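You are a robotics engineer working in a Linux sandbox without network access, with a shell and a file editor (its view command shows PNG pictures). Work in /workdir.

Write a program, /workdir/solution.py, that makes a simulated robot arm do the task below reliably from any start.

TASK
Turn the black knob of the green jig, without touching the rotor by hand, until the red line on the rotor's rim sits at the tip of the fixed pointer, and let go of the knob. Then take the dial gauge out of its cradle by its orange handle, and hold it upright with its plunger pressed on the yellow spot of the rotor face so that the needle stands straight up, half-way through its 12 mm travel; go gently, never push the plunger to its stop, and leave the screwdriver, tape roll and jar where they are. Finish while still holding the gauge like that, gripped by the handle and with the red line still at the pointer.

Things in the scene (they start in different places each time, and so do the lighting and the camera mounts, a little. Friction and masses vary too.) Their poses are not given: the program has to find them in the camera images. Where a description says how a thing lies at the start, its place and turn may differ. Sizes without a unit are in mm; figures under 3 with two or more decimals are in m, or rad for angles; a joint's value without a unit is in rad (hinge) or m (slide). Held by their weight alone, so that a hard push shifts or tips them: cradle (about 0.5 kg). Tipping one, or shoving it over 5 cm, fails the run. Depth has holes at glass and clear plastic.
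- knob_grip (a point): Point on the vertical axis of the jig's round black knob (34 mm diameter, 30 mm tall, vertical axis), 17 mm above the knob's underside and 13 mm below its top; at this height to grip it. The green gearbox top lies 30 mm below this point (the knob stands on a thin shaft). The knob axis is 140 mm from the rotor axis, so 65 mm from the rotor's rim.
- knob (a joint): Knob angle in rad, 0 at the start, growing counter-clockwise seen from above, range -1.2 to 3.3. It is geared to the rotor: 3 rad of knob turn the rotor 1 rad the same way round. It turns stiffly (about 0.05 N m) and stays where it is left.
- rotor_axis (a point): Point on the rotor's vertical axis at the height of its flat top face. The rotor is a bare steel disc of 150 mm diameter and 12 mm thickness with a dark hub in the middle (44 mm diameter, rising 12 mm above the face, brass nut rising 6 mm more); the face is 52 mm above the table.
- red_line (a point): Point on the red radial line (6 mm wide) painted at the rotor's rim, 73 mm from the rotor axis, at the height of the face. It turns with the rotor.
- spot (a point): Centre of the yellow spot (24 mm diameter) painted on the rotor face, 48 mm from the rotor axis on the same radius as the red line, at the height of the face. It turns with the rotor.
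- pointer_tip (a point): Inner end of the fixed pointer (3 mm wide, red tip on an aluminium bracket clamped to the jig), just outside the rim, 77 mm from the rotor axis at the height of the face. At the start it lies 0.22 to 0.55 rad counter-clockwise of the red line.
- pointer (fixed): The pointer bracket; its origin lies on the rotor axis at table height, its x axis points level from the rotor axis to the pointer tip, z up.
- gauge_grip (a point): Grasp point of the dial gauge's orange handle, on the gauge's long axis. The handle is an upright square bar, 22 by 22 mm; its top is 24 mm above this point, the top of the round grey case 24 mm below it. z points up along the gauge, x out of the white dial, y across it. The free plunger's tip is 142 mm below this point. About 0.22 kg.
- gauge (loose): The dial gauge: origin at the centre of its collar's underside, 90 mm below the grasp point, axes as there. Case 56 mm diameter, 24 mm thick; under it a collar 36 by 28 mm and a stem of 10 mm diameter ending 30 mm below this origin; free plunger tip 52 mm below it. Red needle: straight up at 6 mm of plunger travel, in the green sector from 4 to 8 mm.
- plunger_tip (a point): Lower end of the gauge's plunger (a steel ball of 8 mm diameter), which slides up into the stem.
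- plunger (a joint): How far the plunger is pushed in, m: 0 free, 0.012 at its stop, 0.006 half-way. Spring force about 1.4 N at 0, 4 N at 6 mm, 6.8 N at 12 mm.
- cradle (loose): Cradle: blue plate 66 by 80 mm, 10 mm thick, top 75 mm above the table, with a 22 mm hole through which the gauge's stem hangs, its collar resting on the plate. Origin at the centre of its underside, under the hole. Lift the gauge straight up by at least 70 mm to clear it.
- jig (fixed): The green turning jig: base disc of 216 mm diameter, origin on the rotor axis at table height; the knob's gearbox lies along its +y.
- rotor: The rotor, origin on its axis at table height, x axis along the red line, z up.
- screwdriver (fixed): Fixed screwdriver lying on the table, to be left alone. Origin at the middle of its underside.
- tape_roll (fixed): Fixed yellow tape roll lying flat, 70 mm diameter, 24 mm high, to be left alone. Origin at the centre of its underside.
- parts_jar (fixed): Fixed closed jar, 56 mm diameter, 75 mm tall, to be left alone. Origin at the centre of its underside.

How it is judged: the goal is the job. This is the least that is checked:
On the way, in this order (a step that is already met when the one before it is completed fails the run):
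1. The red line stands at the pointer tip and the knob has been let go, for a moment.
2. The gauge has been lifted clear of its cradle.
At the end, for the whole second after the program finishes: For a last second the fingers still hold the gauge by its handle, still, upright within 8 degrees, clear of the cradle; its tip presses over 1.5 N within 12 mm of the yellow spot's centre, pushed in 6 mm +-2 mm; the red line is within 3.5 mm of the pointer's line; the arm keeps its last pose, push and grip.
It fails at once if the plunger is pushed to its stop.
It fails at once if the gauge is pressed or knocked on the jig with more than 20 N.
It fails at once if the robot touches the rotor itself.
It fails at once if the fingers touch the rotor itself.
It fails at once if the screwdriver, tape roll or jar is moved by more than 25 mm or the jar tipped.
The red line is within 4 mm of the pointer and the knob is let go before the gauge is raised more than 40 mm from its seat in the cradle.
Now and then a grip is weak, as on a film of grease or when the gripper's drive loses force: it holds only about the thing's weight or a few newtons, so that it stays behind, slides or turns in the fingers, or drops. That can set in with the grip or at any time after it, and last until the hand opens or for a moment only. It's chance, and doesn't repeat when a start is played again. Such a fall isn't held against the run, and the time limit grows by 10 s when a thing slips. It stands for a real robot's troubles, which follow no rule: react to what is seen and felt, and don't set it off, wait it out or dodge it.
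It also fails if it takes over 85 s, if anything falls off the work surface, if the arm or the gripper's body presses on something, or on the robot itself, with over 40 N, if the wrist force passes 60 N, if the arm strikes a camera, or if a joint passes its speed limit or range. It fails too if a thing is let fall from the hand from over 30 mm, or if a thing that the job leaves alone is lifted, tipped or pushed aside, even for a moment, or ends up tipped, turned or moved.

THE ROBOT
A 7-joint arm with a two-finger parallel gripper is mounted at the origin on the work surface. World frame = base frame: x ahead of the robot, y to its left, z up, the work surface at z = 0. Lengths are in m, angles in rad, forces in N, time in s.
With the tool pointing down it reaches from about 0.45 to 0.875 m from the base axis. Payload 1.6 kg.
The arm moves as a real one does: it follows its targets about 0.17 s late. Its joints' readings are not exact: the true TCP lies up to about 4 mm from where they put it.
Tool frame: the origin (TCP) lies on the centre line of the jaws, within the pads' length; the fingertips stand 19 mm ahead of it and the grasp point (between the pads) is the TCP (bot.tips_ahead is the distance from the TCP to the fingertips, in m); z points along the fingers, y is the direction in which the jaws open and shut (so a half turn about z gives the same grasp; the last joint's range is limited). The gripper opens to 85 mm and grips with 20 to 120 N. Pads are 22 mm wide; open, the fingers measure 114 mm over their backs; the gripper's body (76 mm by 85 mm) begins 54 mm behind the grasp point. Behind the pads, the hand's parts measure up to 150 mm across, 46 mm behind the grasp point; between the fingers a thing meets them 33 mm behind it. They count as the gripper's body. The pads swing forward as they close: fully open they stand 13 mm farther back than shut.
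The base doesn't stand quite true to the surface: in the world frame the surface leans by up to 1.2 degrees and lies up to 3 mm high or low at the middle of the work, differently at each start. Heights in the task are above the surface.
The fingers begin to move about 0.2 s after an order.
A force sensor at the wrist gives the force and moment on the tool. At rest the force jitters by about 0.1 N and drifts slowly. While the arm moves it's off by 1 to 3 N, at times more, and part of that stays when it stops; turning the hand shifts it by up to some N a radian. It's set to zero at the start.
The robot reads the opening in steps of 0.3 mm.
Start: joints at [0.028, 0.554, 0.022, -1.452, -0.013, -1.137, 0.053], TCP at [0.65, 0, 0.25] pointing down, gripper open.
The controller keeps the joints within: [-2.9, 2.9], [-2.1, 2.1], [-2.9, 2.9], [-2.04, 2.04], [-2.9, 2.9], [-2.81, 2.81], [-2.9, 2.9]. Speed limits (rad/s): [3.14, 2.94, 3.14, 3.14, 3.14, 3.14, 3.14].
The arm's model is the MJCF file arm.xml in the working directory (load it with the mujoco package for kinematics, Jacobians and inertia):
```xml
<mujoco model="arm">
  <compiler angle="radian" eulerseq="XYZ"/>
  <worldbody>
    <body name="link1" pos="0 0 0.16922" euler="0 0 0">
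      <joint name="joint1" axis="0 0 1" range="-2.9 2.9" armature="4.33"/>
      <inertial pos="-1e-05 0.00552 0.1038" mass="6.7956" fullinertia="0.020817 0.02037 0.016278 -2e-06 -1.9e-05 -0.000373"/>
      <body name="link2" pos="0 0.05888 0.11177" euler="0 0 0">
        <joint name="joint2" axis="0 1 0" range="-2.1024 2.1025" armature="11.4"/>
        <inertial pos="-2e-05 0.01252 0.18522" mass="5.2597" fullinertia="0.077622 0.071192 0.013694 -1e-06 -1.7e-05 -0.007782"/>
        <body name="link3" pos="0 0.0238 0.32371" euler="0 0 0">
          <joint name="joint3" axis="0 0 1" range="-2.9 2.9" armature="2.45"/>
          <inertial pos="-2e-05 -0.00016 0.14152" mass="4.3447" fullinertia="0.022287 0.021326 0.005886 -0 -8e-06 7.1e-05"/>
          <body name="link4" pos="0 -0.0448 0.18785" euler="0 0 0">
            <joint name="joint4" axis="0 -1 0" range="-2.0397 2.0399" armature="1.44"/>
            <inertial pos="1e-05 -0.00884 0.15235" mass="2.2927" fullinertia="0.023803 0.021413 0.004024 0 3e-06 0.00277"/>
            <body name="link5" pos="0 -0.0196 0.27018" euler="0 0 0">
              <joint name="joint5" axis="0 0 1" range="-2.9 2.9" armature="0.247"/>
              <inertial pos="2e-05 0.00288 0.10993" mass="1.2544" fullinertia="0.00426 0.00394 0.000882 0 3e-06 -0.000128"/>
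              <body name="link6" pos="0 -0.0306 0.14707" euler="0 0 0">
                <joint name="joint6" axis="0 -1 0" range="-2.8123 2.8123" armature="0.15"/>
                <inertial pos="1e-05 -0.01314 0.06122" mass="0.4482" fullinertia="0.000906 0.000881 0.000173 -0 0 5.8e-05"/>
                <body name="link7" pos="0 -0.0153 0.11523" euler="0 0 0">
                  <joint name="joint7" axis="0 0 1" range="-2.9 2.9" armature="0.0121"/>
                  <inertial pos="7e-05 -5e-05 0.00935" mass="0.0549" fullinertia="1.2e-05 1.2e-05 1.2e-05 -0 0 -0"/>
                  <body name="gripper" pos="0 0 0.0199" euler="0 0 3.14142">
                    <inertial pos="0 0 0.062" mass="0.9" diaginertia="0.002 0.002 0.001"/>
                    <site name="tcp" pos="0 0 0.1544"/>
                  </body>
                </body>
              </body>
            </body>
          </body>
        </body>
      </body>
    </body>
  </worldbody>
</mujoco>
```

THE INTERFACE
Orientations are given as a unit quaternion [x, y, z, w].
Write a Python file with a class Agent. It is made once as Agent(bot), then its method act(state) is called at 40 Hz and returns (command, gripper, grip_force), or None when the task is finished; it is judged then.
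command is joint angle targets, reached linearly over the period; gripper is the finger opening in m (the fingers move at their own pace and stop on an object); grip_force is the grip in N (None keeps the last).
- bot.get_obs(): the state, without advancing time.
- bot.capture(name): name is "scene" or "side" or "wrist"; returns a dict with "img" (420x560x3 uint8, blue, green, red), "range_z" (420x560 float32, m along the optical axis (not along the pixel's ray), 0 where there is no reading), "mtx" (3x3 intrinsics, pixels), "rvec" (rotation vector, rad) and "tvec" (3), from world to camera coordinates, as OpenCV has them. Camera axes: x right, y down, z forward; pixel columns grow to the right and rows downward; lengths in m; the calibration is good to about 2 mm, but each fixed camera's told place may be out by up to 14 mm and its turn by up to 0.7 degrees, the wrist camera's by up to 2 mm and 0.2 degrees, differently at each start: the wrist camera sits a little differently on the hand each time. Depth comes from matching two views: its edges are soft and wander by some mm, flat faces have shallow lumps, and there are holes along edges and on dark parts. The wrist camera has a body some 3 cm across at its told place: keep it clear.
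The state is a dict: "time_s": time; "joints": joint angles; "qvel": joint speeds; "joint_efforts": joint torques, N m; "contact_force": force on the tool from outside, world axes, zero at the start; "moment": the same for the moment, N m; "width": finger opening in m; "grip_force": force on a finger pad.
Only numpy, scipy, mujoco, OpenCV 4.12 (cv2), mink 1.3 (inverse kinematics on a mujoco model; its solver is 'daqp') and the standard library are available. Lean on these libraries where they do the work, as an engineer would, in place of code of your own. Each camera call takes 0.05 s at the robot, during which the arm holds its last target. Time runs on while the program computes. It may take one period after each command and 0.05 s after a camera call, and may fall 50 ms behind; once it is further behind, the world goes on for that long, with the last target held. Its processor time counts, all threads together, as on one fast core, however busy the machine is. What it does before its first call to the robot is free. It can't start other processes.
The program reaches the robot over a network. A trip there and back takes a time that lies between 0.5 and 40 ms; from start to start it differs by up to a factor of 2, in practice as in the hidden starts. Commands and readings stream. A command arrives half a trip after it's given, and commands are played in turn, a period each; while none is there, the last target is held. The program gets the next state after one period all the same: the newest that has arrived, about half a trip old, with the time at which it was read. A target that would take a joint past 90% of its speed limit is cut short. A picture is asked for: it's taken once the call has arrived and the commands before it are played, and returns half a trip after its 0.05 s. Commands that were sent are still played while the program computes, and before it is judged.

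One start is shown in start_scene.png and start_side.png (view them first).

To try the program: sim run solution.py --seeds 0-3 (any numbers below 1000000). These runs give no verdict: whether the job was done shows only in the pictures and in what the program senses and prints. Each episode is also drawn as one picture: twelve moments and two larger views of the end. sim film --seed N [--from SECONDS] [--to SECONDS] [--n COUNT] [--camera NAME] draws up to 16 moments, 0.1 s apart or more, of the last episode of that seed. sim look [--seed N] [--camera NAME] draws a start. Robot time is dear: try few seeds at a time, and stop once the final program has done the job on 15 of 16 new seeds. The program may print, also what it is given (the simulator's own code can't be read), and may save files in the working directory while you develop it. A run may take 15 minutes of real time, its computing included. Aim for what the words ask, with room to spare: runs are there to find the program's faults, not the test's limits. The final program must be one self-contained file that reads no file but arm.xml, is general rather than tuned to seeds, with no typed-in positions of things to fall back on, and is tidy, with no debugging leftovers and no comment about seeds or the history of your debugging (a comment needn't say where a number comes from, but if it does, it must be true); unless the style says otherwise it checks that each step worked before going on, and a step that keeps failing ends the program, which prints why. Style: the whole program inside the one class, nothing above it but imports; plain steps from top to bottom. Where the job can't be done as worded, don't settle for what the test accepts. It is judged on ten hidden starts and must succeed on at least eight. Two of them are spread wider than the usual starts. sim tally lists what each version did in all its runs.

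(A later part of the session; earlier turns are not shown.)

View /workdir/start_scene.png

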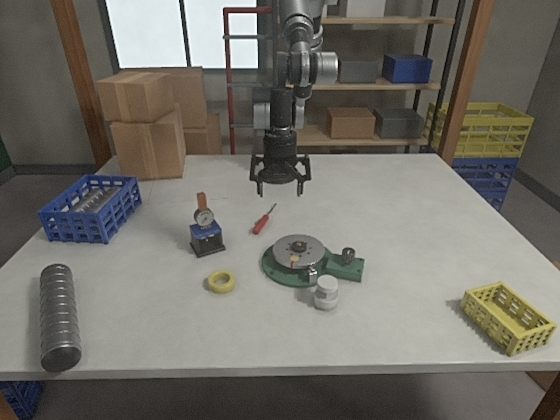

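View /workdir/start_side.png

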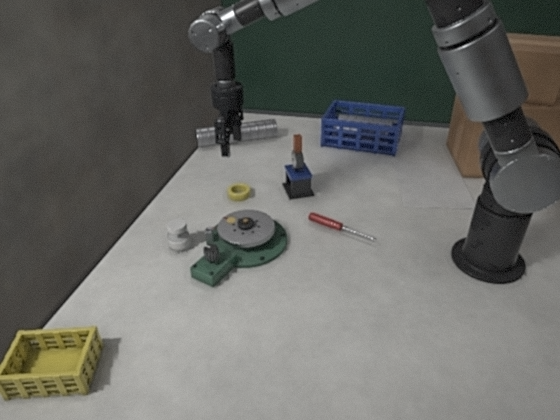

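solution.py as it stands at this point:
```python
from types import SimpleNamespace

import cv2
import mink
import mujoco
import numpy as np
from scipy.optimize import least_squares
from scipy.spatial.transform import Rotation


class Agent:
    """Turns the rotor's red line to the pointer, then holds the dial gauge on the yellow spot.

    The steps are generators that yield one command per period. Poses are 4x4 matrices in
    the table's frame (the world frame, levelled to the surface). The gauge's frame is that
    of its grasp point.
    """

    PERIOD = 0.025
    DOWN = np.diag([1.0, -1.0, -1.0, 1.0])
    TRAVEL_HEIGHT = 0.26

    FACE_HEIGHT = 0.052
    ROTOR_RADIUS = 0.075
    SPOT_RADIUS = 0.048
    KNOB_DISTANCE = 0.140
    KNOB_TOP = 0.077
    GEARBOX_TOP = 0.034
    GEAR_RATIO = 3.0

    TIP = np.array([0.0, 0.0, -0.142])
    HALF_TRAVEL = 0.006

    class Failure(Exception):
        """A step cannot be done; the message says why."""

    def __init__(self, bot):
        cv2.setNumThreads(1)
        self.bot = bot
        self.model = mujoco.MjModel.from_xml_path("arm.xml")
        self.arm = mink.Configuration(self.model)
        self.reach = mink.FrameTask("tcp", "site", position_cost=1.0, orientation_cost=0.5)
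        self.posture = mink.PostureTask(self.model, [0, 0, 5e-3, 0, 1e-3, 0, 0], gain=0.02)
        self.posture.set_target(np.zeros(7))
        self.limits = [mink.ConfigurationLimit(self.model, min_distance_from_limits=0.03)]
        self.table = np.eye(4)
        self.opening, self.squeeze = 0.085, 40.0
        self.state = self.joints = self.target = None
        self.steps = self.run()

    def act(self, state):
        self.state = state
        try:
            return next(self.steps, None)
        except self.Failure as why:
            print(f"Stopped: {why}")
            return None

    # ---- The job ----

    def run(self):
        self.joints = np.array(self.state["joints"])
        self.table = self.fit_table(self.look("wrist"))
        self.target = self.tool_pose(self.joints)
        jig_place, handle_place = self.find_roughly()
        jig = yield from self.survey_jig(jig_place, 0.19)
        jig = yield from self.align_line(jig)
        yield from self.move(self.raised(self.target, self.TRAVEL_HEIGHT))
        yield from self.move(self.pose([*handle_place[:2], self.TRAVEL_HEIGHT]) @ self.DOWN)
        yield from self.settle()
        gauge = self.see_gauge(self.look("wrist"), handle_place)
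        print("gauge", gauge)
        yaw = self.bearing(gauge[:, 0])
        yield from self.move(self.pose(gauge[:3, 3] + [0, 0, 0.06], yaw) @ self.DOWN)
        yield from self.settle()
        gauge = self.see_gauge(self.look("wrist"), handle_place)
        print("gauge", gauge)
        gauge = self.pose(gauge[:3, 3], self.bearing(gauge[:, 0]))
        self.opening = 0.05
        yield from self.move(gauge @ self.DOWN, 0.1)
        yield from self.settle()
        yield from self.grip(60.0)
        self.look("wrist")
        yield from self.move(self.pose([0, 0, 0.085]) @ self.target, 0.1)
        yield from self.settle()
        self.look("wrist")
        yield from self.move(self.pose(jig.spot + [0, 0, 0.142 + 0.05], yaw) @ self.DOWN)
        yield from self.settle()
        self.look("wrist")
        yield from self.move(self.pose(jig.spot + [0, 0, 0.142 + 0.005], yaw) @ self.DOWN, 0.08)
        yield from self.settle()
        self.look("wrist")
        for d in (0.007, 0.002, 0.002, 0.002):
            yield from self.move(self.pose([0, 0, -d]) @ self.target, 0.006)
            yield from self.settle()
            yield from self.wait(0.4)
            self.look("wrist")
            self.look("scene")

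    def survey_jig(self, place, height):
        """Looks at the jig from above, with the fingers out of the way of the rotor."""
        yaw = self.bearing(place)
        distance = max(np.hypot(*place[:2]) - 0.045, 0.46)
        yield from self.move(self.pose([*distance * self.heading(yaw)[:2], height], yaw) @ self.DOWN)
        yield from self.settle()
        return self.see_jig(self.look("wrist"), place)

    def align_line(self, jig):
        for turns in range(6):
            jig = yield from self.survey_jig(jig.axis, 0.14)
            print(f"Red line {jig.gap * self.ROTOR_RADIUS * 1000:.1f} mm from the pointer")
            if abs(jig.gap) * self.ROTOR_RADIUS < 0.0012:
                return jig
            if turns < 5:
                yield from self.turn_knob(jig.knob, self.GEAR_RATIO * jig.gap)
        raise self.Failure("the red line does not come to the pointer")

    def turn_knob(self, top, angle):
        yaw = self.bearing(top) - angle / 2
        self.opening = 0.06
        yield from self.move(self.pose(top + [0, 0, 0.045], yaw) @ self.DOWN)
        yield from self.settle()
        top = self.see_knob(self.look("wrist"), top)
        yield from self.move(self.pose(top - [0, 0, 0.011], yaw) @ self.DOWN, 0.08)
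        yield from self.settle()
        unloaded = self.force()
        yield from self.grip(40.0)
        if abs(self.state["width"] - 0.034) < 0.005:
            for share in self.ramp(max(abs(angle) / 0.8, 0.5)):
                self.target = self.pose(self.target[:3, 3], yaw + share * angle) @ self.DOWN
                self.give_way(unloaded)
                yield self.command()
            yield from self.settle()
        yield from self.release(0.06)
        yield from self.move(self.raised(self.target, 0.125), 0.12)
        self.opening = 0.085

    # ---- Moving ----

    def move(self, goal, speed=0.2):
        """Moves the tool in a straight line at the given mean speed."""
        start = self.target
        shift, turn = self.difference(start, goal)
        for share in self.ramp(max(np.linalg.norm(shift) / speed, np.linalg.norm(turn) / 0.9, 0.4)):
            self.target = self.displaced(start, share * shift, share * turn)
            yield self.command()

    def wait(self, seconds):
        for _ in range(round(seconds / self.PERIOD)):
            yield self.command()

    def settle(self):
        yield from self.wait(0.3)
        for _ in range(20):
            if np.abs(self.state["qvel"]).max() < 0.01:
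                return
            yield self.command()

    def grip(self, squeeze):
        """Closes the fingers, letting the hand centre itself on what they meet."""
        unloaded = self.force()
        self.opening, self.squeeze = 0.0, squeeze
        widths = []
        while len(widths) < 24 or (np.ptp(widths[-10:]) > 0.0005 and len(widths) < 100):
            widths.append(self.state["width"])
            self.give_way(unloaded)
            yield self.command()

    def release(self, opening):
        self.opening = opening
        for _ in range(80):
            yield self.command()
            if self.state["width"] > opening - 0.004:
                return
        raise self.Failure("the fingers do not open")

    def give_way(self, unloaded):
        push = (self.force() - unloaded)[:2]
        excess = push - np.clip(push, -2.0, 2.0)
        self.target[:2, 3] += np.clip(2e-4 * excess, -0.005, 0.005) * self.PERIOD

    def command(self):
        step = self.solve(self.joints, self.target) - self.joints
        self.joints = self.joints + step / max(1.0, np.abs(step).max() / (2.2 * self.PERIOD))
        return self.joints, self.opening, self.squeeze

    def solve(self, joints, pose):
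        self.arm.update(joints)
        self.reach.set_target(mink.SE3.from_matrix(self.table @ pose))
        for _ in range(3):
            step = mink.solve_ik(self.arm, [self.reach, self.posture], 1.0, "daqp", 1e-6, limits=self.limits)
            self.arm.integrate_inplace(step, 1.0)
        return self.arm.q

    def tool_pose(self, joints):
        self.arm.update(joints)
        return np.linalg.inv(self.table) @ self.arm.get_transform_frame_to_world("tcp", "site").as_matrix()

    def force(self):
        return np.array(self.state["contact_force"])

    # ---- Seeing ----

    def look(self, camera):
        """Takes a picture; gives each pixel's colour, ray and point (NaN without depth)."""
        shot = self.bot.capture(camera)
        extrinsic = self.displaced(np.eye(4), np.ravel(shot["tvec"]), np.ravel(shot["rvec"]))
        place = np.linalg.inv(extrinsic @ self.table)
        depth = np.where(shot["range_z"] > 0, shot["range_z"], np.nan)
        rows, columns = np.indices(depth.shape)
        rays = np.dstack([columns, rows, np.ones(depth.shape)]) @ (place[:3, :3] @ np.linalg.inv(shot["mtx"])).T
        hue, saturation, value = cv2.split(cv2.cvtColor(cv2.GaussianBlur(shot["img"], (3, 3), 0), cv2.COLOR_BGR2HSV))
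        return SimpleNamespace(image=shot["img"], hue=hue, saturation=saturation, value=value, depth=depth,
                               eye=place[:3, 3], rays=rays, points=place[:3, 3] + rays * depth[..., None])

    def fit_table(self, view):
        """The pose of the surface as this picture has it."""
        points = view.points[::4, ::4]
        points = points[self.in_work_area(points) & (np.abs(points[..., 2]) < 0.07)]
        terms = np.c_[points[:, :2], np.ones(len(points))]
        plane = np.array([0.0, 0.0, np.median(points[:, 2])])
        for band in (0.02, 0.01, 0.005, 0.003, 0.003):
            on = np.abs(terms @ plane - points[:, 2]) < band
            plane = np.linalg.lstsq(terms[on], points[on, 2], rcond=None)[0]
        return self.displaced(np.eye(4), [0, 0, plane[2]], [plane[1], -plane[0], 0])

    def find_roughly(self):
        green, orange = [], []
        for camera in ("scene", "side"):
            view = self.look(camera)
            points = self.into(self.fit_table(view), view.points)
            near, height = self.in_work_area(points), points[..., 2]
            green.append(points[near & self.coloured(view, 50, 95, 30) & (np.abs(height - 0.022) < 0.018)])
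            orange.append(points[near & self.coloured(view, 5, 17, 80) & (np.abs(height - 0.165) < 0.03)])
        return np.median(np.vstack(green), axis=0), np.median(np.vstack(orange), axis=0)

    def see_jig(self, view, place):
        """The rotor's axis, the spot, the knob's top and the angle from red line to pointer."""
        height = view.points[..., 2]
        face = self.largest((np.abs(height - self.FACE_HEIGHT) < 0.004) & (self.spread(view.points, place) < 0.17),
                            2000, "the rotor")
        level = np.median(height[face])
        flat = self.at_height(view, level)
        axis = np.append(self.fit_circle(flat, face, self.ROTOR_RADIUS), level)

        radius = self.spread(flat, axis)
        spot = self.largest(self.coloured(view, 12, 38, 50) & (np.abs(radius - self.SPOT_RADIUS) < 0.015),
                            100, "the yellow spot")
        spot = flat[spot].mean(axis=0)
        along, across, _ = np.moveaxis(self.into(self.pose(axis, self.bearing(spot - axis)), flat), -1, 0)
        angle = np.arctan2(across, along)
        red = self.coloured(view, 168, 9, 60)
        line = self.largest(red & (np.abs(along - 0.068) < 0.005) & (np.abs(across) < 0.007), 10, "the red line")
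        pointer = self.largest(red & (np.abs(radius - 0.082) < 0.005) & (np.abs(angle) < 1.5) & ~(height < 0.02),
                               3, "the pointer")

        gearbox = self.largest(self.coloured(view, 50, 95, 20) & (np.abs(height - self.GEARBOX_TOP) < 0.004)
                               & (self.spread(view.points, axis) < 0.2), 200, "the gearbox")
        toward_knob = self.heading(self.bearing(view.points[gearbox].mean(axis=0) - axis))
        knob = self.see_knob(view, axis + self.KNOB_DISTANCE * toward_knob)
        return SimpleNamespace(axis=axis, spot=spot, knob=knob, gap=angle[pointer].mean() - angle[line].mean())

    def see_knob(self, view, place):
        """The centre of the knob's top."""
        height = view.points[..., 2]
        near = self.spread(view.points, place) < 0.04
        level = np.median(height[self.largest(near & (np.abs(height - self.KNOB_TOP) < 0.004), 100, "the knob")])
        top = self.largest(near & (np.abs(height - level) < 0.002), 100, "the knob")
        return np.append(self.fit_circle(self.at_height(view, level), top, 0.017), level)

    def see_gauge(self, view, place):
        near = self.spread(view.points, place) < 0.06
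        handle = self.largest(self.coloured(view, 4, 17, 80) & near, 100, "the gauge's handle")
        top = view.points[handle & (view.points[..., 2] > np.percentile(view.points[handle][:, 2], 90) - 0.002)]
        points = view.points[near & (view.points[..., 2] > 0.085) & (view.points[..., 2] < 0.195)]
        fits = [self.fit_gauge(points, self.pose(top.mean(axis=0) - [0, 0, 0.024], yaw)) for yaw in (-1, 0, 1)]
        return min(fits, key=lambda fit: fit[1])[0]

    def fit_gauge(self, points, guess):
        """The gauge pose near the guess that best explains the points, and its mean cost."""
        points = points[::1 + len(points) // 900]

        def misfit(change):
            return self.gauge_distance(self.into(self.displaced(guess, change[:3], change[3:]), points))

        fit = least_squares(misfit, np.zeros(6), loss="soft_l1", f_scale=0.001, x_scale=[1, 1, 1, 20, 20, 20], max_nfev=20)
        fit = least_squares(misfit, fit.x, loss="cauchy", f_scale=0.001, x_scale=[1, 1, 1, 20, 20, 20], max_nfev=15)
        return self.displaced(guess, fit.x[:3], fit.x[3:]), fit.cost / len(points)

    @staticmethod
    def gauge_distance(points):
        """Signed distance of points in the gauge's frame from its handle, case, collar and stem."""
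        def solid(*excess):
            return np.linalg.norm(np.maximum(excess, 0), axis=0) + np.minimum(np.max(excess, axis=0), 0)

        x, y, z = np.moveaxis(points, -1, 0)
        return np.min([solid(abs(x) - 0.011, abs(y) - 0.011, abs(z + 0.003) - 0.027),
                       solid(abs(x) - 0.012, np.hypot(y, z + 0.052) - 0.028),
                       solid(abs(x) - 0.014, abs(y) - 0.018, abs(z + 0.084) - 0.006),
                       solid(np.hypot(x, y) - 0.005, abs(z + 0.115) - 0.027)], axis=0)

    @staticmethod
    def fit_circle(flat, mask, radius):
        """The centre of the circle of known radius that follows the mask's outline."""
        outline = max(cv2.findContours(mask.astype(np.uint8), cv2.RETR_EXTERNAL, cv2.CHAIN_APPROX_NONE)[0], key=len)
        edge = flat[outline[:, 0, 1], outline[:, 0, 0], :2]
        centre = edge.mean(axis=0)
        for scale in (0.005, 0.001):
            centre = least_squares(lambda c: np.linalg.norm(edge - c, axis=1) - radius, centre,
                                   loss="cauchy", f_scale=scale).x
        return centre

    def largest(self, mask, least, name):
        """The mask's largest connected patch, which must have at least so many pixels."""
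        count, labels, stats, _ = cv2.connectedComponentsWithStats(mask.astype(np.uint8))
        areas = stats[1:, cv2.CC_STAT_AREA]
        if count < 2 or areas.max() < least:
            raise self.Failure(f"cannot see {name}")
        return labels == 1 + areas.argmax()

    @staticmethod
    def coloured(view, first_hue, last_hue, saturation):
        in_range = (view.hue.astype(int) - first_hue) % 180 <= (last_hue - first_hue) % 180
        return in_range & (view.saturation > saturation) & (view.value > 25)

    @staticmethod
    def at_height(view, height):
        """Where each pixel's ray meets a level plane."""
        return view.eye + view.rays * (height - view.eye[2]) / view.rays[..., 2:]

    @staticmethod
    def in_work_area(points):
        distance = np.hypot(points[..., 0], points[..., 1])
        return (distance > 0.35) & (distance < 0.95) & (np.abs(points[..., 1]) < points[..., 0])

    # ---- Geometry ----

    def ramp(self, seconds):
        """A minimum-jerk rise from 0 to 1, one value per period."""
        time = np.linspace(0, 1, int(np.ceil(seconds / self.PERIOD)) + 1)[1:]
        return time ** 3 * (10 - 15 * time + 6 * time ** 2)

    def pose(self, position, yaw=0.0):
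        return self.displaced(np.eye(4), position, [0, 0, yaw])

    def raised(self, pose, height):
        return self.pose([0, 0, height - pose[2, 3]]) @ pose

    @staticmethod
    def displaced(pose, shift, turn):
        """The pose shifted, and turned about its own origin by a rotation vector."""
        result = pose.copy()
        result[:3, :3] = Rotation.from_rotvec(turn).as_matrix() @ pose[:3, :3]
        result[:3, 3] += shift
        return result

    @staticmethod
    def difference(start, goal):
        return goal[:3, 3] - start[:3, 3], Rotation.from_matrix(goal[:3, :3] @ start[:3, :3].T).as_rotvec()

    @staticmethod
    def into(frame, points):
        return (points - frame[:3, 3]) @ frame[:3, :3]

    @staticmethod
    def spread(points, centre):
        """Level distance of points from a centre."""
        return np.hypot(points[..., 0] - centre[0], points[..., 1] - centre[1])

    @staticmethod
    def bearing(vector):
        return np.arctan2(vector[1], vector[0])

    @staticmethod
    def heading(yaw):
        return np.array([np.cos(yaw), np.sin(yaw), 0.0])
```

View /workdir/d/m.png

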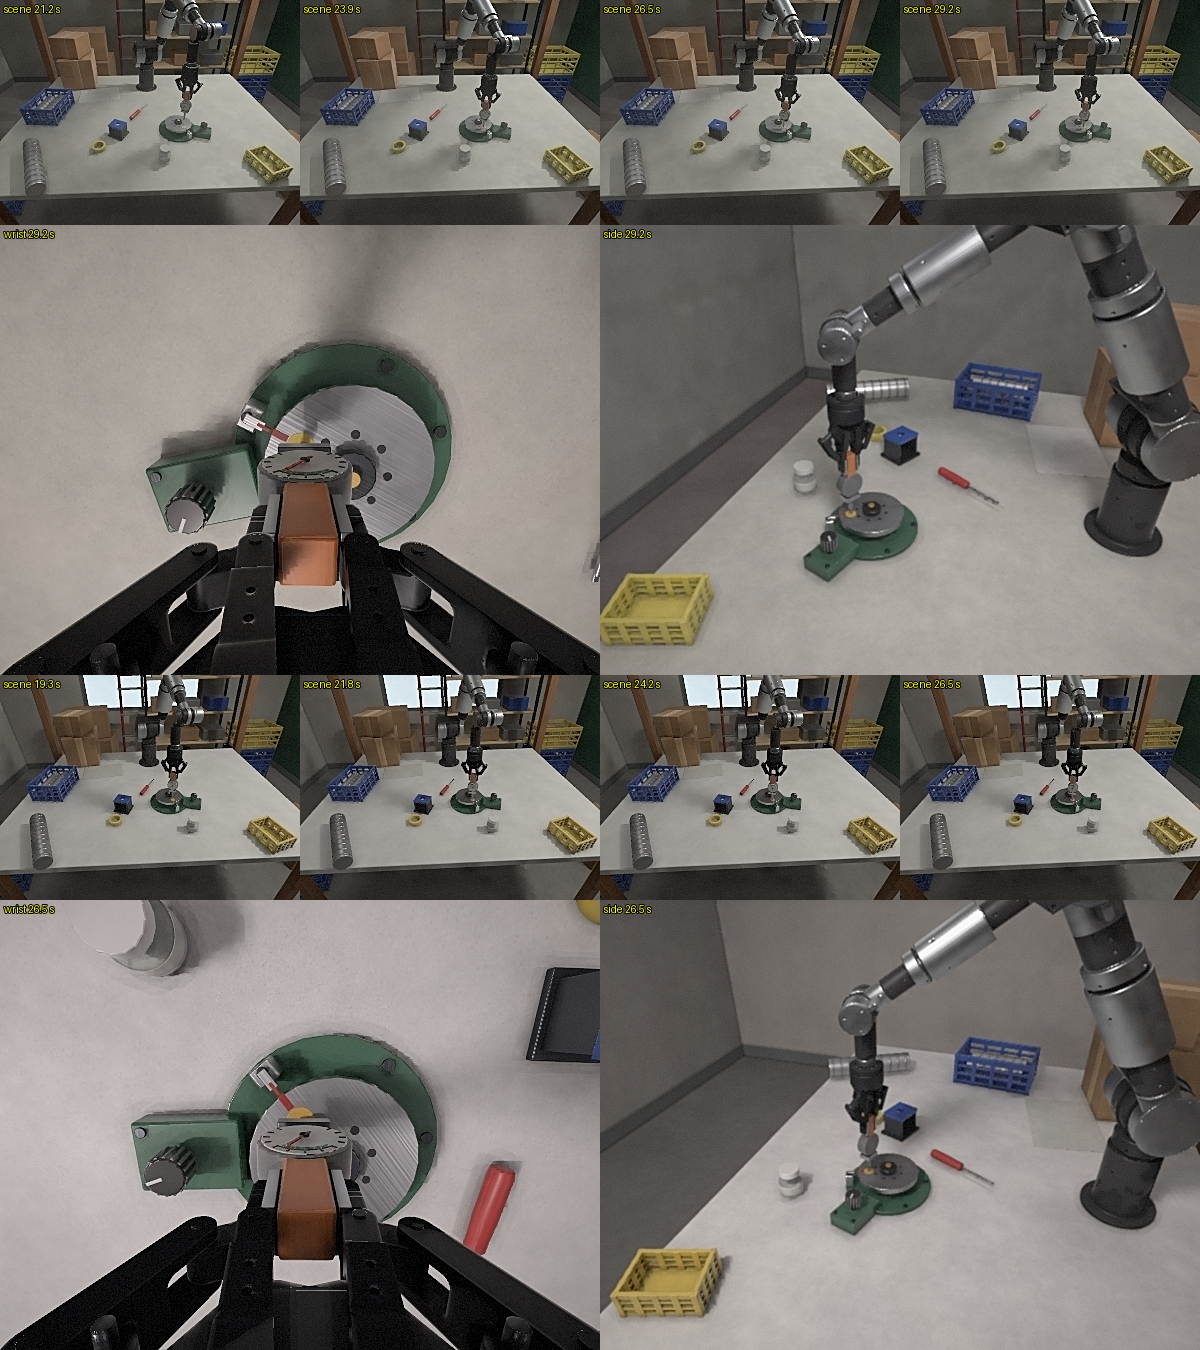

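```bash
cd /workdir; cp solution.py v1.py; cat > ed.py <<'E'
s=open('v1.py').read()
def between(a,b,new):
    global s
    i=s.index(a);j=s.index(b,i);s=s[:i]+new+s[j:]
between("    TIP = np","    class Failure",'''    HANDLE_WIDTH = 0.022
    GRIP_FORCE = 50.0
    GAUGE_LENGTH = 0.142  # from the grasp point to the free plunger's tip
    HALF_TRAVEL = 0.006
    NEEDLE_RATE = np.radians(25.0) / 0.001
    SPRING_PRELOAD = 1.4
    SPRING_RATE = 450.0

    # Boxes (centre, half size) in the tool frame: half-open fingers, their links, body, camera.
    HAND = np.array([[[0, 0, 0], [0.012, 0.040, 0.019]],
                     [[0, 0, -0.048], [0.020, 0.070, 0.029]],
                     [[0, 0, -0.154], [0.040, 0.045, 0.100]],
                     [[0.073, 0, -0.123], [0.025, 0.025, 0.025]]])

''')
between("    def __init__","    def __init__",'''    class Slip(Failure):
        """The gauge is not in the hand and has to be taken again."""

''')
between("    def run(self)","    # ---- Moving",'''    def run(self):
        self.joints = np.array(self.state["joints"])
        self.table = self.fit_table(self.look("wrist"))
        self.target = self.tool_pose(self.joints)

        axis = yield from self.find_rotor()
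        jig = yield from self.align_line(axis)
        for _ in range(5):
            try:
                gauge, obstacles = yield from self.find_gauge()
                yield from self.grasp_gauge(gauge, obstacles, jig)
                hold = yield from self.lift_gauge(gauge)
                yield from self.press_gauge(hold, jig)
                return
            except self.Slip as why:
                print(f"Trying again: {why}")
                yield from self.release(0.05)
        raise self.Failure("the gauge keeps slipping from the hand")

    def find_rotor(self):
        green = []
        for camera in ("scene", "side"):
            view = self.look_levelled(camera)
            low = self.in_work_area(view.points) & (np.abs(view.points[..., 2] - 0.022) < 0.018)
            green.extend(view.points[low & self.coloured(view, 50, 95, 25)])
        if len(green) < 50:
            raise self.Failure("cannot see the jig")
        place = np.median(green, axis=0)
        view = yield from self.look_from_above(place, 0.22, 0.045)
        return self.see_rotor(view, place)

    def align_line(self, axis):
        """Turns the knob until, with the knob let go, the line is seen at the pointer."""
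        for turns in range(6):
            view = yield from self.look_from_above(axis, 0.14, 0.045)
            jig = self.see_jig(view, axis)
            miss = abs(jig.gap) * self.ROTOR_RADIUS
            print(f"The red line is {miss * 1000:.1f} mm from the pointer")
            if miss < (0.0012 if turns < 3 else 0.002):
                return jig
            if turns < 5:
                yield from self.turn_knob(jig.knob, self.GEAR_RATIO * jig.gap)
        raise self.Failure("the red line does not come to the pointer")

    def turn_knob(self, top, angle):
        yaw = self.bearing(top) - angle / 2
        self.opening = 0.06
        yield from self.move(self.pose(top + [0, 0, 0.05], yaw) @ self.DOWN)
        yield from self.settle()
        top = self.see_knob(self.look("wrist"), top)
        arrived = yield from self.approach(self.pose(top - [0, 0, 0.011], yaw) @ self.DOWN, 0.06, 10.0)
        if arrived:
            unloaded = self.force()
            yield from self.grip(30.0)
            if abs(self.state["width"] - 2 * self.KNOB_RADIUS) < 0.005:
                for share in self.ramp(max(abs(angle) / 0.9, 0.5)):
                    self.target = self.pose(self.target[:3, 3], yaw + share * angle) @ self.DOWN
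                    self.give_way(unloaded)
                    yield self.command()
                yield from self.settle()
            yield from self.release(0.06)
        yield from self.move(self.raised(self.target, top[2] + 0.05), 0.12)

    def find_gauge(self):
        """The gauge's pose, however it stands or lies, and the points of the things around it."""
        yield from self.move(self.raised(self.target, self.TRAVEL_HEIGHT))
        yield from self.settle()
        place = self.find_handle()
        if place[2] < 0.14:
            yield from self.move(self.viewpoint(place, self.TRAVEL_HEIGHT, 0.0))
        view = yield from self.look_from_above(place, max(place[2] + 0.095, 0.14), 0.0)
        gauge = self.see_gauge(view, place)
        if self.lean(gauge) < 0.06:
            gauge = self.pose(gauge[:3, 3], self.bearing(gauge[:, 0]))
        points = view.points[::2, ::2][self.solid(view)[::2, ::2]]
        points = points[points[:, 2] > 0.005]
        return gauge, points[self.gauge_distance(self.into(gauge, points)).min(axis=0) > 0.008]

    def grasp_gauge(self, gauge, obstacles, jig):
        above, before, grasp = self.plan_grasp(gauge, obstacles, jig)
        self.opening = 0.05
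        yield from self.move(above)
        yield from self.move(before)
        if not (yield from self.approach(grasp, 0.05, 8.0)):
            raise self.Slip("the hand met something on its way to the handle")
        yield from self.grip(self.GRIP_FORCE)
        self.check_held()

    def lift_gauge(self, seat):
        """Lifts the gauge and returns its pose in the hand; puts it back if the grip is weak."""
        grasp = self.target
        yield from self.move(self.raised(grasp, self.TRAVEL_HEIGHT), 0.08, until=self.grip_fails)
        weak = self.grip_fails()
        yield from self.settle()
        view, gauge = self.see_held_gauge()
        slide = np.linalg.norm(self.into(view.tool, gauge[:3, 3]) - self.into(grasp, seat[:3, 3]))
        if weak or slide > 0.006:
            rise = max(gauge[2, 3] - seat[2, 3] - 0.001, 0.0)
            yield from self.approach(self.pose([0, 0, -rise]) @ self.target, 0.06, 5.0)
            raise self.Slip("the grip on the gauge was weak")
        return np.linalg.inv(view.tool) @ gauge

    def press_gauge(self, hold, jig):
        yaw = self.plan_press(hold, jig, [])
        if yaw is None:
            raise self.Failure("cannot reach the spot with the gauge as it is held")
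        for _ in range(3):
            view, gauge, spot = yield from self.hover(hold, jig, jig.spot, yaw, 0.045)
            hold = np.linalg.inv(view.tool) @ gauge
            view, gauge, spot = yield from self.hover(hold, jig, spot, self.bearing(gauge[:, 0]), 0.007)
            view, gauge, travel = yield from self.push_plunger(view, gauge, spot)
            hold, yaw = np.linalg.inv(view.tool) @ gauge, self.bearing(gauge[:, 0])
            miss, lean = self.spread(self.tip(gauge), spot), np.degrees(self.lean(gauge))
            print(f"Plunger in {travel * 1000:.1f} mm, {miss * 1000:.1f} mm from the spot's centre, lean {lean:.1f} deg")
            if miss < 0.008 and lean < 5.0:
                return
        raise self.Failure("the gauge does not stay upright on the spot")

    def hover(self, hold, jig, spot, yaw, clearance):
        """Brings the upright gauge over the spot, until its tip is seen at the given clearance."""
        for _ in range(4):
            goal = self.over_spot(hold, spot, yaw, clearance)
            speed = 0.2 if self.spread(goal[:3, 3], self.target[:3, 3]) > 0.05 else 0.05
            yield from self.move(goal, speed, until=self.gauge_lost)
            yield from self.settle()
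            view, gauge = self.see_held_gauge()
            hold, yaw = np.linalg.inv(view.tool) @ gauge, self.bearing(gauge[:, 0])
            spot = self.see_spot_again(view, jig)
            miss = self.tip(gauge) - spot - [0, 0, clearance]
            if np.hypot(*miss[:2]) < max(0.005, clearance / 2) and abs(miss[2]) < clearance / 2:
                return view, gauge, spot
        raise self.Failure("the gauge does not come to rest over the spot")

    def push_plunger(self, view, gauge, spot):
        """Lowers the gauge until it stays at half travel.

        The needle tells the travel. Where the dial is out of sight, or the needle
        disagrees with both, the spring's force and the gauge's height stand in for it.
        """
        unloaded = yield from self.weigh()
        travel, steady = spot[2] - self.tip(gauge)[2], 0
        step = self.HALF_TRAVEL - 0.001 - travel
        for _ in range(12):
            if not steady:
                yield from self.move(self.pose([0, 0, -step]) @ self.target, 0.008,
                                     until=lambda: self.gauge_lost() or (step > 0 and self.force()[2] - unloaded > 5.2))
            yield from self.settle()
            push = (yield from self.weigh()) - unloaded
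            view, gauge = self.see_held_gauge()
            others = np.array([(push - self.SPRING_PRELOAD) / self.SPRING_RATE, spot[2] - self.tip(gauge)[2]])
            travel = self.read_needle(view, gauge)
            if travel is None or np.abs(others - travel).min() > 0.002:
                travel = others.mean()
            step = np.clip(self.HALF_TRAVEL - travel, -0.004, 0.004)
            steady = steady + 1 if abs(step) < (0.0006 if steady else 0.0003) else 0
            if steady == 2:
                return view, gauge, travel
        raise self.Failure("the plunger does not stay at half its travel")

    # ---- Holding the gauge ----

    def grip_fails(self):
        return self.gauge_lost() or self.squeeze > self.GRIP_FORCE

    def gauge_lost(self):
        """Whether the fingers have shut on nothing. Squeezes harder if their force has sagged."""
        if self.state["grip_force"] < 0.6 * self.GRIP_FORCE:
            self.squeeze = 120.0
        return self.state["width"] < self.HANDLE_WIDTH - 0.006

    def check_held(self):
        if self.gauge_lost():
            raise self.Slip("the gauge is not between the fingers")

    def see_held_gauge(self):
        self.check_held()
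        view = self.look("wrist")
        return view, self.see_gauge(view, view.tool[:3, 3])

    def weigh(self):
        readings = []
        for _ in range(8):
            yield self.command()
            readings.append(self.force()[2])
        return np.mean(readings)

    # ---- Planning ----

    def plan_grasp(self, gauge, obstacles, jig):
        """The way to the least slanted grasp of the handle that is free and within reach."""
        choices = []
        for quarter, slant, offset in product(range(4), np.radians(range(-90, 91, 15)), (0, 0.006, 0.01, 0.013, 0.016)):
            in_line = self.displaced(self.DOWN, [np.sign(slant) * offset, 0, 0], [0, slant, 0])
            grasp = gauge @ self.pose([0, 0, 0], quarter * np.pi / 2) @ in_line
            lean = self.lean(grasp @ self.DOWN)
            if lean < 0.9 and (slant or not offset):
                cost = max(abs(slant), lean) + 20 * offset + (0, 0.4, 0.1, 0.4)[quarter] + 0.15 * (slant > 0)
                choices.append((cost, grasp))
        for _, grasp in sorted(choices, key=lambda choice: choice[0]):
            before = grasp @ self.pose([0, 0, -0.055])
            above = self.raised(before, max(before[2, 3], 0.17))
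            way = [above, before, grasp]
            if self.hand_fits(grasp, obstacles) and self.hand_fits(before, obstacles) and self.can_follow(way):
                lifted = self.raised(grasp, self.TRAVEL_HEIGHT)
                if self.plan_press(np.linalg.inv(grasp) @ gauge, jig, way + [lifted]) is not None:
                    return way
        raise self.Failure("there is no free grasp of the gauge's handle")

    def plan_press(self, hold, jig, way):
        """The yaw of the gauge on the spot that the arm reaches with the least turning, or None."""
        gauge = (way[-1] if way else self.target) @ hold
        nearest = np.arctan2(gauge[1, 0] - gauge[0, 1], gauge[0, 0] + gauge[1, 1])
        for yaw in nearest + np.array([0, 0.5, -0.5, 1, -1, 1.5, -1.5, 2.2, -2.2]):
            if self.can_follow(way + [self.over_spot(hold, jig.spot, yaw, height) for height in (0.045, -0.01)]):
                return yaw
        return None

    def over_spot(self, hold, spot, yaw, clearance):
        """The tool pose that holds the gauge upright with its tip so far above the spot."""
        return self.pose(spot + [0, 0, self.GAUGE_LENGTH + clearance], yaw) @ np.linalg.inv(hold)

    def hand_fits(self, pose, obstacles, margin=0.003):
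        points = self.into(pose, obstacles)
        for centre, half in self.HAND:
            lowest = pose[2, 3] + pose[2, :3] @ centre - np.abs(pose[2, :3]) @ half
            if lowest < margin or (np.abs(points - centre) < half + margin).all(axis=1).sum() > 5:
                return False
        return True

    def can_follow(self, way):
        """Whether the joints can take the tool smoothly through these poses."""
        joints = self.joints
        for start, goal in zip([self.target] + way, way):
            shift, turn = self.difference(start, goal)
            count = 1 + int(max(np.linalg.norm(shift) / 0.025, np.linalg.norm(turn) / 0.1))
            for share in np.linspace(0, 1, count + 1)[1:]:
                pose = self.displaced(start, share * shift, share * turn)
                previous, joints = joints, self.solve(joints, pose)
                if np.abs(joints - previous).max() > 0.3 or np.abs(self.tool_pose(joints) - pose).max() > 0.002:
                    return False
        return True

''')
between("    def move(self","    def grip(self",'''    def move(self, goal, speed=0.2, until=None):
        """Moves the tool in a straight line at a mean speed; False if `until` stopped it short."""
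        start = self.target
        shift, turn = self.difference(start, goal)
        if np.allclose(start, goal):
            return True
        for share in self.ramp(max(np.linalg.norm(shift) / speed, np.linalg.norm(turn) / 0.9, 0.4)):
            if until and until():
                return False
            self.target = self.displaced(start, share * shift, share * turn)
            yield self.command()
        return True

    def approach(self, goal, speed, limit):
        """Moves and comes to rest; stops where it is and gives False if the hand is pushed up."""
        unloaded = self.force()[2]
        arrived = yield from self.move(goal, speed, until=lambda: self.force()[2] - unloaded > limit)
        if not arrived:
            self.target = self.tool_pose(self.state["joints"])
        yield from self.settle()
        return arrived

    def settle(self):
        for periods in range(32):
            if periods >= 12 and np.abs(self.state["qvel"]).max() < 0.01:
                return
            yield self.command()

    def viewpoint(self, place, height, setback):
        """The tool pointing down over a place, set back toward the base."""
        yaw = self.bearing(place)
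        distance = np.clip(np.hypot(*place[:2]) - setback, 0.46, 0.85)
        return self.pose(distance * self.heading(yaw) + [0, 0, height], yaw) @ self.DOWN

    def look_from_above(self, place, height, setback):
        self.opening = 0.085
        yield from self.move(self.viewpoint(place, height, setback))
        yield from self.settle()
        return self.look("wrist")

''')
s=s.replace("eye=place[:3, 3], rays=rays, points=place[:3, 3] + rays * depth[..., None])","camera=place, lens=shot[\"mtx\"], tool=self.tool_pose(self.bot.get_obs()[\"joints\"]),\n                               rays=rays, points=place[:3, 3] + rays * depth[..., None])")
s=s.replace("        return view.eye + view.rays * (height - view.eye[2])","        eye = view.camera[:3, 3]\n        return eye + view.rays * (height - eye[2])")
between("    def fit_table","    def fit_table",'''    def look_levelled(self, camera):
        """A fixed camera's view, its points measured from the surface as that camera sees it."""
        view = self.look(camera)
        view.points = self.into(self.fit_table(view), view.points)
        return view

''')
between("    def find_roughly","    def largest",'''    def find_handle(self):
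        """The place of the largest orange patch that any camera sees."""
        best, place = 2e-4, None
        for view in (self.look_levelled("scene"), self.look_levelled("side"), self.look("wrist")):
            mask = self.orange(view) & self.in_work_area(view.points) & (np.abs(view.points[..., 2] - 0.1) < 0.1)
            if mask.any():
                patch = self.largest(mask, 1, "the gauge's handle")
                area = np.sum((view.depth[patch] / view.lens[0, 0]) ** 2)
                if area > best:
                    best, place = area, np.median(view.points[patch], axis=0)
        if place is None:
            raise self.Failure("cannot see the gauge's handle")
        return place

    def see_rotor(self, view, place):
        """The centre of the rotor's face."""
        height = view.points[..., 2]
        near = self.spread(view.points, place) < 0.17
        level = np.median(height[self.largest(near & (np.abs(height - self.FACE_HEIGHT) < 0.006), 1500, "the rotor")])
        face = self.largest(near & (np.abs(height - level) < 0.0025), 1500, "the rotor")
        return np.append(self.fit_circle(self.at_height(view, level), face, self.ROTOR_RADIUS, place), level)

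    def see_jig(self, view, place):
        """The rotor's axis, the spot, the knob's top and the angle from red line to pointer."""
        axis = self.see_rotor(view, place)
        height, flat = view.points[..., 2], self.at_height(view, axis[2])
        radius = self.spread(flat, axis)
        yellow = self.coloured(view, 12, 38, 45) & (np.abs(radius - self.SPOT_DISTANCE) < 0.015)
        spot = flat[self.largest(yellow, 100, "the yellow spot")].mean(axis=0)

        along, across, _ = np.moveaxis(self.into(self.pose(axis, self.bearing(spot - axis)), flat), -1, 0)
        angle = np.arctan2(across, along)
        line = self.reddest(view, (np.abs(along - 0.069) < 0.005) & (np.abs(across) < 0.007), "the red line")
        pointer = self.reddest(view, (np.abs(radius - 0.0825) < 0.0045) & (np.abs(angle - 0.5) < 0.9), "the pointer")

        green = self.coloured(view, 45, 100, 15) & (self.spread(view.points, axis) < 0.2)
        gearbox = self.largest(green & (np.abs(height - self.GEARBOX_TOP) < 0.004), 200, "the gearbox")
        toward_knob = self.heading(self.bearing(view.points[gearbox].mean(axis=0) - axis))
        knob = self.see_knob(view, axis + self.KNOB_DISTANCE * toward_knob)
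        return SimpleNamespace(axis=axis, spot=spot, knob=knob, gap=angle[pointer].mean() - angle[line].mean())

    def see_spot_again(self, view, jig):
        """The spot, which the gauge hides, placed by the rotor's rim if enough of that is in sight."""
        try:
            shift = self.see_rotor(view, jig.axis) - jig.axis
        except self.Failure:
            return jig.spot
        return jig.spot + shift if np.linalg.norm(shift) < 0.01 else jig.spot

    def see_knob(self, view, place):
        """The centre of the knob's top."""
        height = view.points[..., 2]
        near = self.spread(view.points, place) < 0.04
        level = np.median(height[self.largest(near & (np.abs(height - self.KNOB_TOP) < 0.004), 100, "the knob")])
        top = self.largest(near & (np.abs(height - level) < 0.002), 100, "the knob")
        return np.append(self.fit_circle(self.at_height(view, level), top, self.KNOB_RADIUS, place), level)

    def see_gauge(self, view, place):
        """Fits the gauge's shape to the points around its handle. Its x axis is put toward the camera."""
        solid = self.solid(view)
        orange = self.orange(view) & (np.linalg.norm(view.points - place, axis=2) < 0.07) & self.smooth(view)
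        if orange.sum() < 60:
            raise self.Slip("the gauge's handle is not where it should be")
        handle = view.points[orange]
        middle = np.median(handle, axis=0)
        grey = solid & (view.saturation < 70) & (view.points[..., 2] > 0.005)
        rest = view.points[grey & (np.linalg.norm(view.points - middle, axis=2) < 0.1)]
        handle, rest = handle[::1 + len(handle) // 300], rest[::1 + len(rest) // 600]
        points = np.vstack([handle, rest])
        on_handle = np.arange(len(points)) < len(handle)

        def misfit(local, every=1):
            distances = self.gauge_distance(local)
            return np.where(on_handle[::every], distances[0], distances[1:].min(axis=0))

        def refine(guess):
            change = np.zeros(6)
            for scale in (0.003, 0.001):
                fit = least_squares(lambda c: misfit(self.into(self.displaced(guess, c[:3], c[3:]), points)), change,
                                    loss="arctan", f_scale=scale, x_scale=[0.005] * 3 + [0.1] * 3, max_nfev=15)
                change = fit.x
            return fit.cost, self.displaced(guess, change[:3], change[3:])

        sight = (middle - view.camera[:3, 3]) / np.linalg.norm(middle - view.camera[:3, 3])
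        turns = self.gauge_turns.as_matrix()
        origins = middle + 0.011 * sight + 0.011 * (turns[:, :, 2] @ sight)[:, None] ** 3 * turns[:, :, 2]
        costs = np.minimum(np.abs(misfit((points[::6] - origins[:, None]) @ turns, 6)), 0.01).sum(axis=1)
        guesses = [self.displaced(np.eye(4), origins[i], self.gauge_turns[i].as_rotvec()) for i in costs.argsort()[:4]]
        gauge = min(map(refine, guesses), key=lambda fit: fit[0])[1]
        return gauge if gauge[:3, 0] @ sight < 0 else gauge @ self.pose([0, 0, 0], np.pi)

    def read_needle(self, view, gauge):
        """The plunger's travel by the needle, or None if the needle is out of sight."""
        right, up = np.meshgrid(*[np.linspace(-0.024, 0.024, 97)] * 2)
        dial = np.dstack([np.full_like(up, 0.014), right, up - 0.052]) @ gauge[:3, :3].T + gauge[:3, 3]
        pixels = self.into(view.camera, dial) @ view.lens.T
        pixels = (pixels[..., :2] / pixels[..., 2:]).astype(np.float32)
        redness = cv2.remap(self.redness(view), pixels, None, cv2.INTER_LINEAR)
        inside = np.hypot(right, up) < 0.023
        redness = (redness - np.median(redness[inside])) * inside
        needle = redness > max(0.4 * redness.max(), 0.06)
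        if not 30 < needle.sum() < 1000:
            return None
        points = np.c_[right[needle], up[needle]]
        direction = np.linalg.eigh(np.cov(points.T, aweights=redness[needle]))[1][:, 1]
        direction *= np.sign(direction @ points.mean(axis=0))
        return self.HALF_TRAVEL + np.arctan2(*direction) / self.NEEDLE_RATE

    @staticmethod
    def gauge_distance(points):
        """Signed distances of points in the gauge's frame from its handle, case, collar and stem."""
        def shape(*excess):
            return np.linalg.norm(np.maximum(excess, 0), axis=0) + np.minimum(np.max(excess, axis=0), 0)

        x, y, z = np.moveaxis(points, -1, 0)
        return np.array([shape(abs(x) - 0.011, abs(y) - 0.011, abs(z + 0.003) - 0.027),
                         shape(abs(x) - 0.0125, np.hypot(y, z + 0.052) - 0.028),
                         shape(abs(x) - 0.014, abs(y) - 0.018, abs(z + 0.084) - 0.006),
                         shape(np.hypot(x, y) - 0.005, abs(z + 0.115) - 0.027)])

    @staticmethod
    def fit_circle(flat, mask, radius, guess):
        """The centre of the circle of known radius that follows the mask's outline."""
        outline = max(cv2.findContours(mask.astype(np.uint8), cv2.RETR_EXTERNAL, cv2.CHAIN_APPROX_NONE)[0], key=len)
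        edge = flat[outline[:, 0, 1], outline[:, 0, 0], :2]

        def refine(centre, scale):
            return least_squares(lambda c: np.linalg.norm(edge - c, axis=1) - radius, centre, loss="cauchy", f_scale=scale)

        fits = [refine(refine(start, 0.004).x, 0.0015) for start in (edge.mean(axis=0), guess[:2])]
        return min(fits, key=lambda fit: fit.cost).x

    def reddest(self, view, zone, name):
        """The patch that stands out as red within a zone."""
        redness = self.redness(view) * zone
        return self.largest(redness > max(0.5 * redness.max(), 0.08), 4, name)

    @staticmethod
    def redness(view):
        blue, green, red = cv2.split(cv2.GaussianBlur(view.image.astype(np.float32), (3, 3), 0.6))
        return (red - green - np.abs(green - blue)) / (red + 20)

    def orange(self, view):
        return self.coloured(view, 5, 14, 85)

    def solid(self, view):
        """Pixels with trustworthy depth that do not show the hand."""
        x, _, z = np.moveaxis(self.into(view.tool, view.points), -1, 0)
        return self.smooth(view) & ((z > 0.023) | ((z > -0.02) & (np.abs(x) > 0.022)))

    @staticmethod
    def smooth(view):
        """Pixels away from the steps in depth, where the readings smear."""
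        depth = cv2.medianBlur(np.nan_to_num(view.depth).astype(np.float32), 3)
        return cv2.morphologyEx(depth, cv2.MORPH_GRADIENT, np.ones((3, 3))) < 0.035 * view.depth

''')
between("    def raised","    def raised",'''    def tip(self, gauge):
        return gauge[:3, 3] - self.GAUGE_LENGTH * gauge[:3, 2]

    @staticmethod
    def lean(pose):
        return np.arccos(np.clip(pose[2, 2], -1.0, 1.0))

''')
s=s.replace("SPOT_RADIUS = ","SPOT_DISTANCE = ").replace("    KNOB_TOP =","    KNOB_RADIUS = 0.017\n    KNOB_TOP =").replace("from types","from itertools import product\nfrom types")
s=s.replace("        self.table = np.eye(4)\n",'''        self.gauge_turns = Rotation.from_euler("ZYZ", [
            (yaw, lean, roll) for lean in range(0, 121, 15) for roll in range(0, 180, 30 if lean else 10)
            for yaw in np.linspace(0, 360, 1 + int(24 * np.sin(np.radians(lean))), endpoint=False)], degrees=True)
        self.table = np.eye(4)
''')
open('solution.py','w').write(s)
E
python ed.py
cat > off.py <<'E'
import pickle,glob,numpy as np,time,cv2
from solution import Agent
from scipy.spatial.transform import Rotation
np.set_printoptions(precision=4,suppress=True,linewidth=200)
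class B:
    def capture(s,n): return s.c
    def get_obs(s): return s.st
b=B();A=Agent(b)
def V(e): b.c=e[1]; b.st=e[2]; return A.look(e[0])
def show(T): return np.r_[T[:3,3]*1000,Rotation.from_matrix(T[:3,:3]).as_euler('xyz',degrees=True)].round(1)
if __name__=='__main__':
    L,T,A.table=pickle.load(open('d/r_1799215173375.pkl','rb'))
    W=[e for e in L if e[0]=='wrist']
    for i in (1,2,4): jig=A.see_jig(V(W[i]),np.array([.48,.13,.05]));print(jig)
    for i in (5,6,7,8):
        t=time.time();v=V(W[i]);t1=time.time();g=A.see_gauge(v,np.array([.607,-.214,.17]));print(show(g),A.read_needle(v,g),t1-t,time.time()-t1)
    v=V(W[5]);g=A.see_gauge(v,np.array([.607,-.214,.17]));A.joints=b.st['joints'];A.target=v.tool
    p=v.points[A.solid(v)];p=p[A.gauge_distance(A.into(g,p)).min(0)>.008];print((p[:,2]>.1).sum())
    t=time.time();print([show(x) for x in A.plan_grasp(g,p,jig)],time.time()-t)
    for i in (9,10): print(A.see_spot_again(V(W[i]),jig))
    for f in sorted(glob.glob('d/q_*')):
        Q,_=pickle.load(open(f,'rb'));A.table=np.eye(4);Q=[(a,c,L[0][2]) for a,c,_ in Q];A.table=A.fit_table(V(Q[1]))
        for i in range(3,8):
            try: print(A.see_jig(V(Q[i]),np.array([.53,.11,0])))
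            except A.Failure as e: print(e)
E
OMP_NUM_THREADS=1 python off.py
```

```text
namespace(axis=array([0.4476, 0.137 , 0.0522]), spot=array([0.4951, 0.149 , 0.0522]), knob=array([0.4139, 0.2715, 0.0772]), gap=np.float64(0.7518893391845977))
namespace(axis=array([0.4487, 0.1373, 0.0521]), spot=array([0.4959, 0.1491, 0.0521]), knob=array([0.4148, 0.2712, 0.0771]), gap=np.float64(0.752658136588225))
namespace(axis=array([0.4486, 0.1371, 0.0521]), spot=array([0.475 , 0.1777, 0.0521]), knob=array([0.4149, 0.271 , 0.0772]), gap=np.float64(0.0019403933573515428))
[ 607.5 -216.4  165.2    1.9   -0.4    0.9] 0.00019556281466619023 0.00782632827758789 0.1056821346282959
[ 607.4 -214.1  165.    -1.2   -0.3    1. ] -4.461463824672381e-05 0.005635261535644531 0.11471843719482422
[ 607.4 -213.1  165.     0.7   -0.3    1.1] 0.0003475147647066211 0.005410194396972656 0.11523604393005371
[ 606.3 -213.3  165.2    1.1   -0.4    0.4] -0.00011439260305183812 0.005849599838256836 0.10250115394592285
278
[array([ 607.1, -218.2,  220.2, -178.1,   -0.4,    0.9]), array([ 607.1, -218.2,  220.2, -178.1,   -0.4,    0.9]), array([ 607.5, -216.4,  165.2, -178.1,   -0.4,    0.9])] 0.06197690963745117
[0.4754 0.1805 0.0522]
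[0.4752 0.1803 0.0521]
namespace(axis=array([0.5483, 0.0987, 0.0525]), spot=array([0.5947, 0.085 , 0.0525]), knob=array([0.5908, 0.232 , 0.0775]), gap=np.float64(0.629517457339032))
namespace(axis=array([0.5486, 0.0993, 0.0525]), spot=array([0.5947, 0.0852, 0.0525]), knob=array([0.5909, 0.2316, 0.0775]), gap=np.float64(0.6385636271206467))
namespace(axis=array([0.5482, 0.1029, 0.0524]), spot=array([0.5937, 0.0874, 0.0524]), knob=array([0.5902, 0.2346, 0.0775]), gap=np.float64(0.6473513173462038))
cannot see the yellow spot
namespace(axis=array([0.5489, 0.0992, 0.0524]), spot=array([0.5946, 0.0856, 0.0524]), knob=array([0.5913, 0.2324, 0.0773]), gap=np.float64(0.6358555278276867))
namespace(axis=array([0.4494, 0.1368, 0.0523]), spot=array([0.4968, 0.1499, 0.0523]), knob=array([0.4155, 0.2722, 0.0772]), gap=np.float64(0.740267067699516))
namespace(axis=array([0.4496, 0.1381, 0.0522]), spot=array([0.4967, 0.15  , 0.0522]), knob=array([0.4158, 0.2716, 0.0772]), gap=np.float64(0.7500983808269135))
namespace(axis=array([0.4506, 0.1403, 0.0518]), spot=array([0.4968, 0.1513, 0.0518]), knob=array([0.4159, 0.2736, 0.0768]), gap=np.float64(0.7628079360365219))
cannot see the red line
namespace(axis=array([0.4504, 0.1402, 0.0523]), spot=array([0.4968, 0.1506, 0.0523]), knob=array([0.4161, 0.2728, 0.0773]), gap=np.float64(0.765455573143767))
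```

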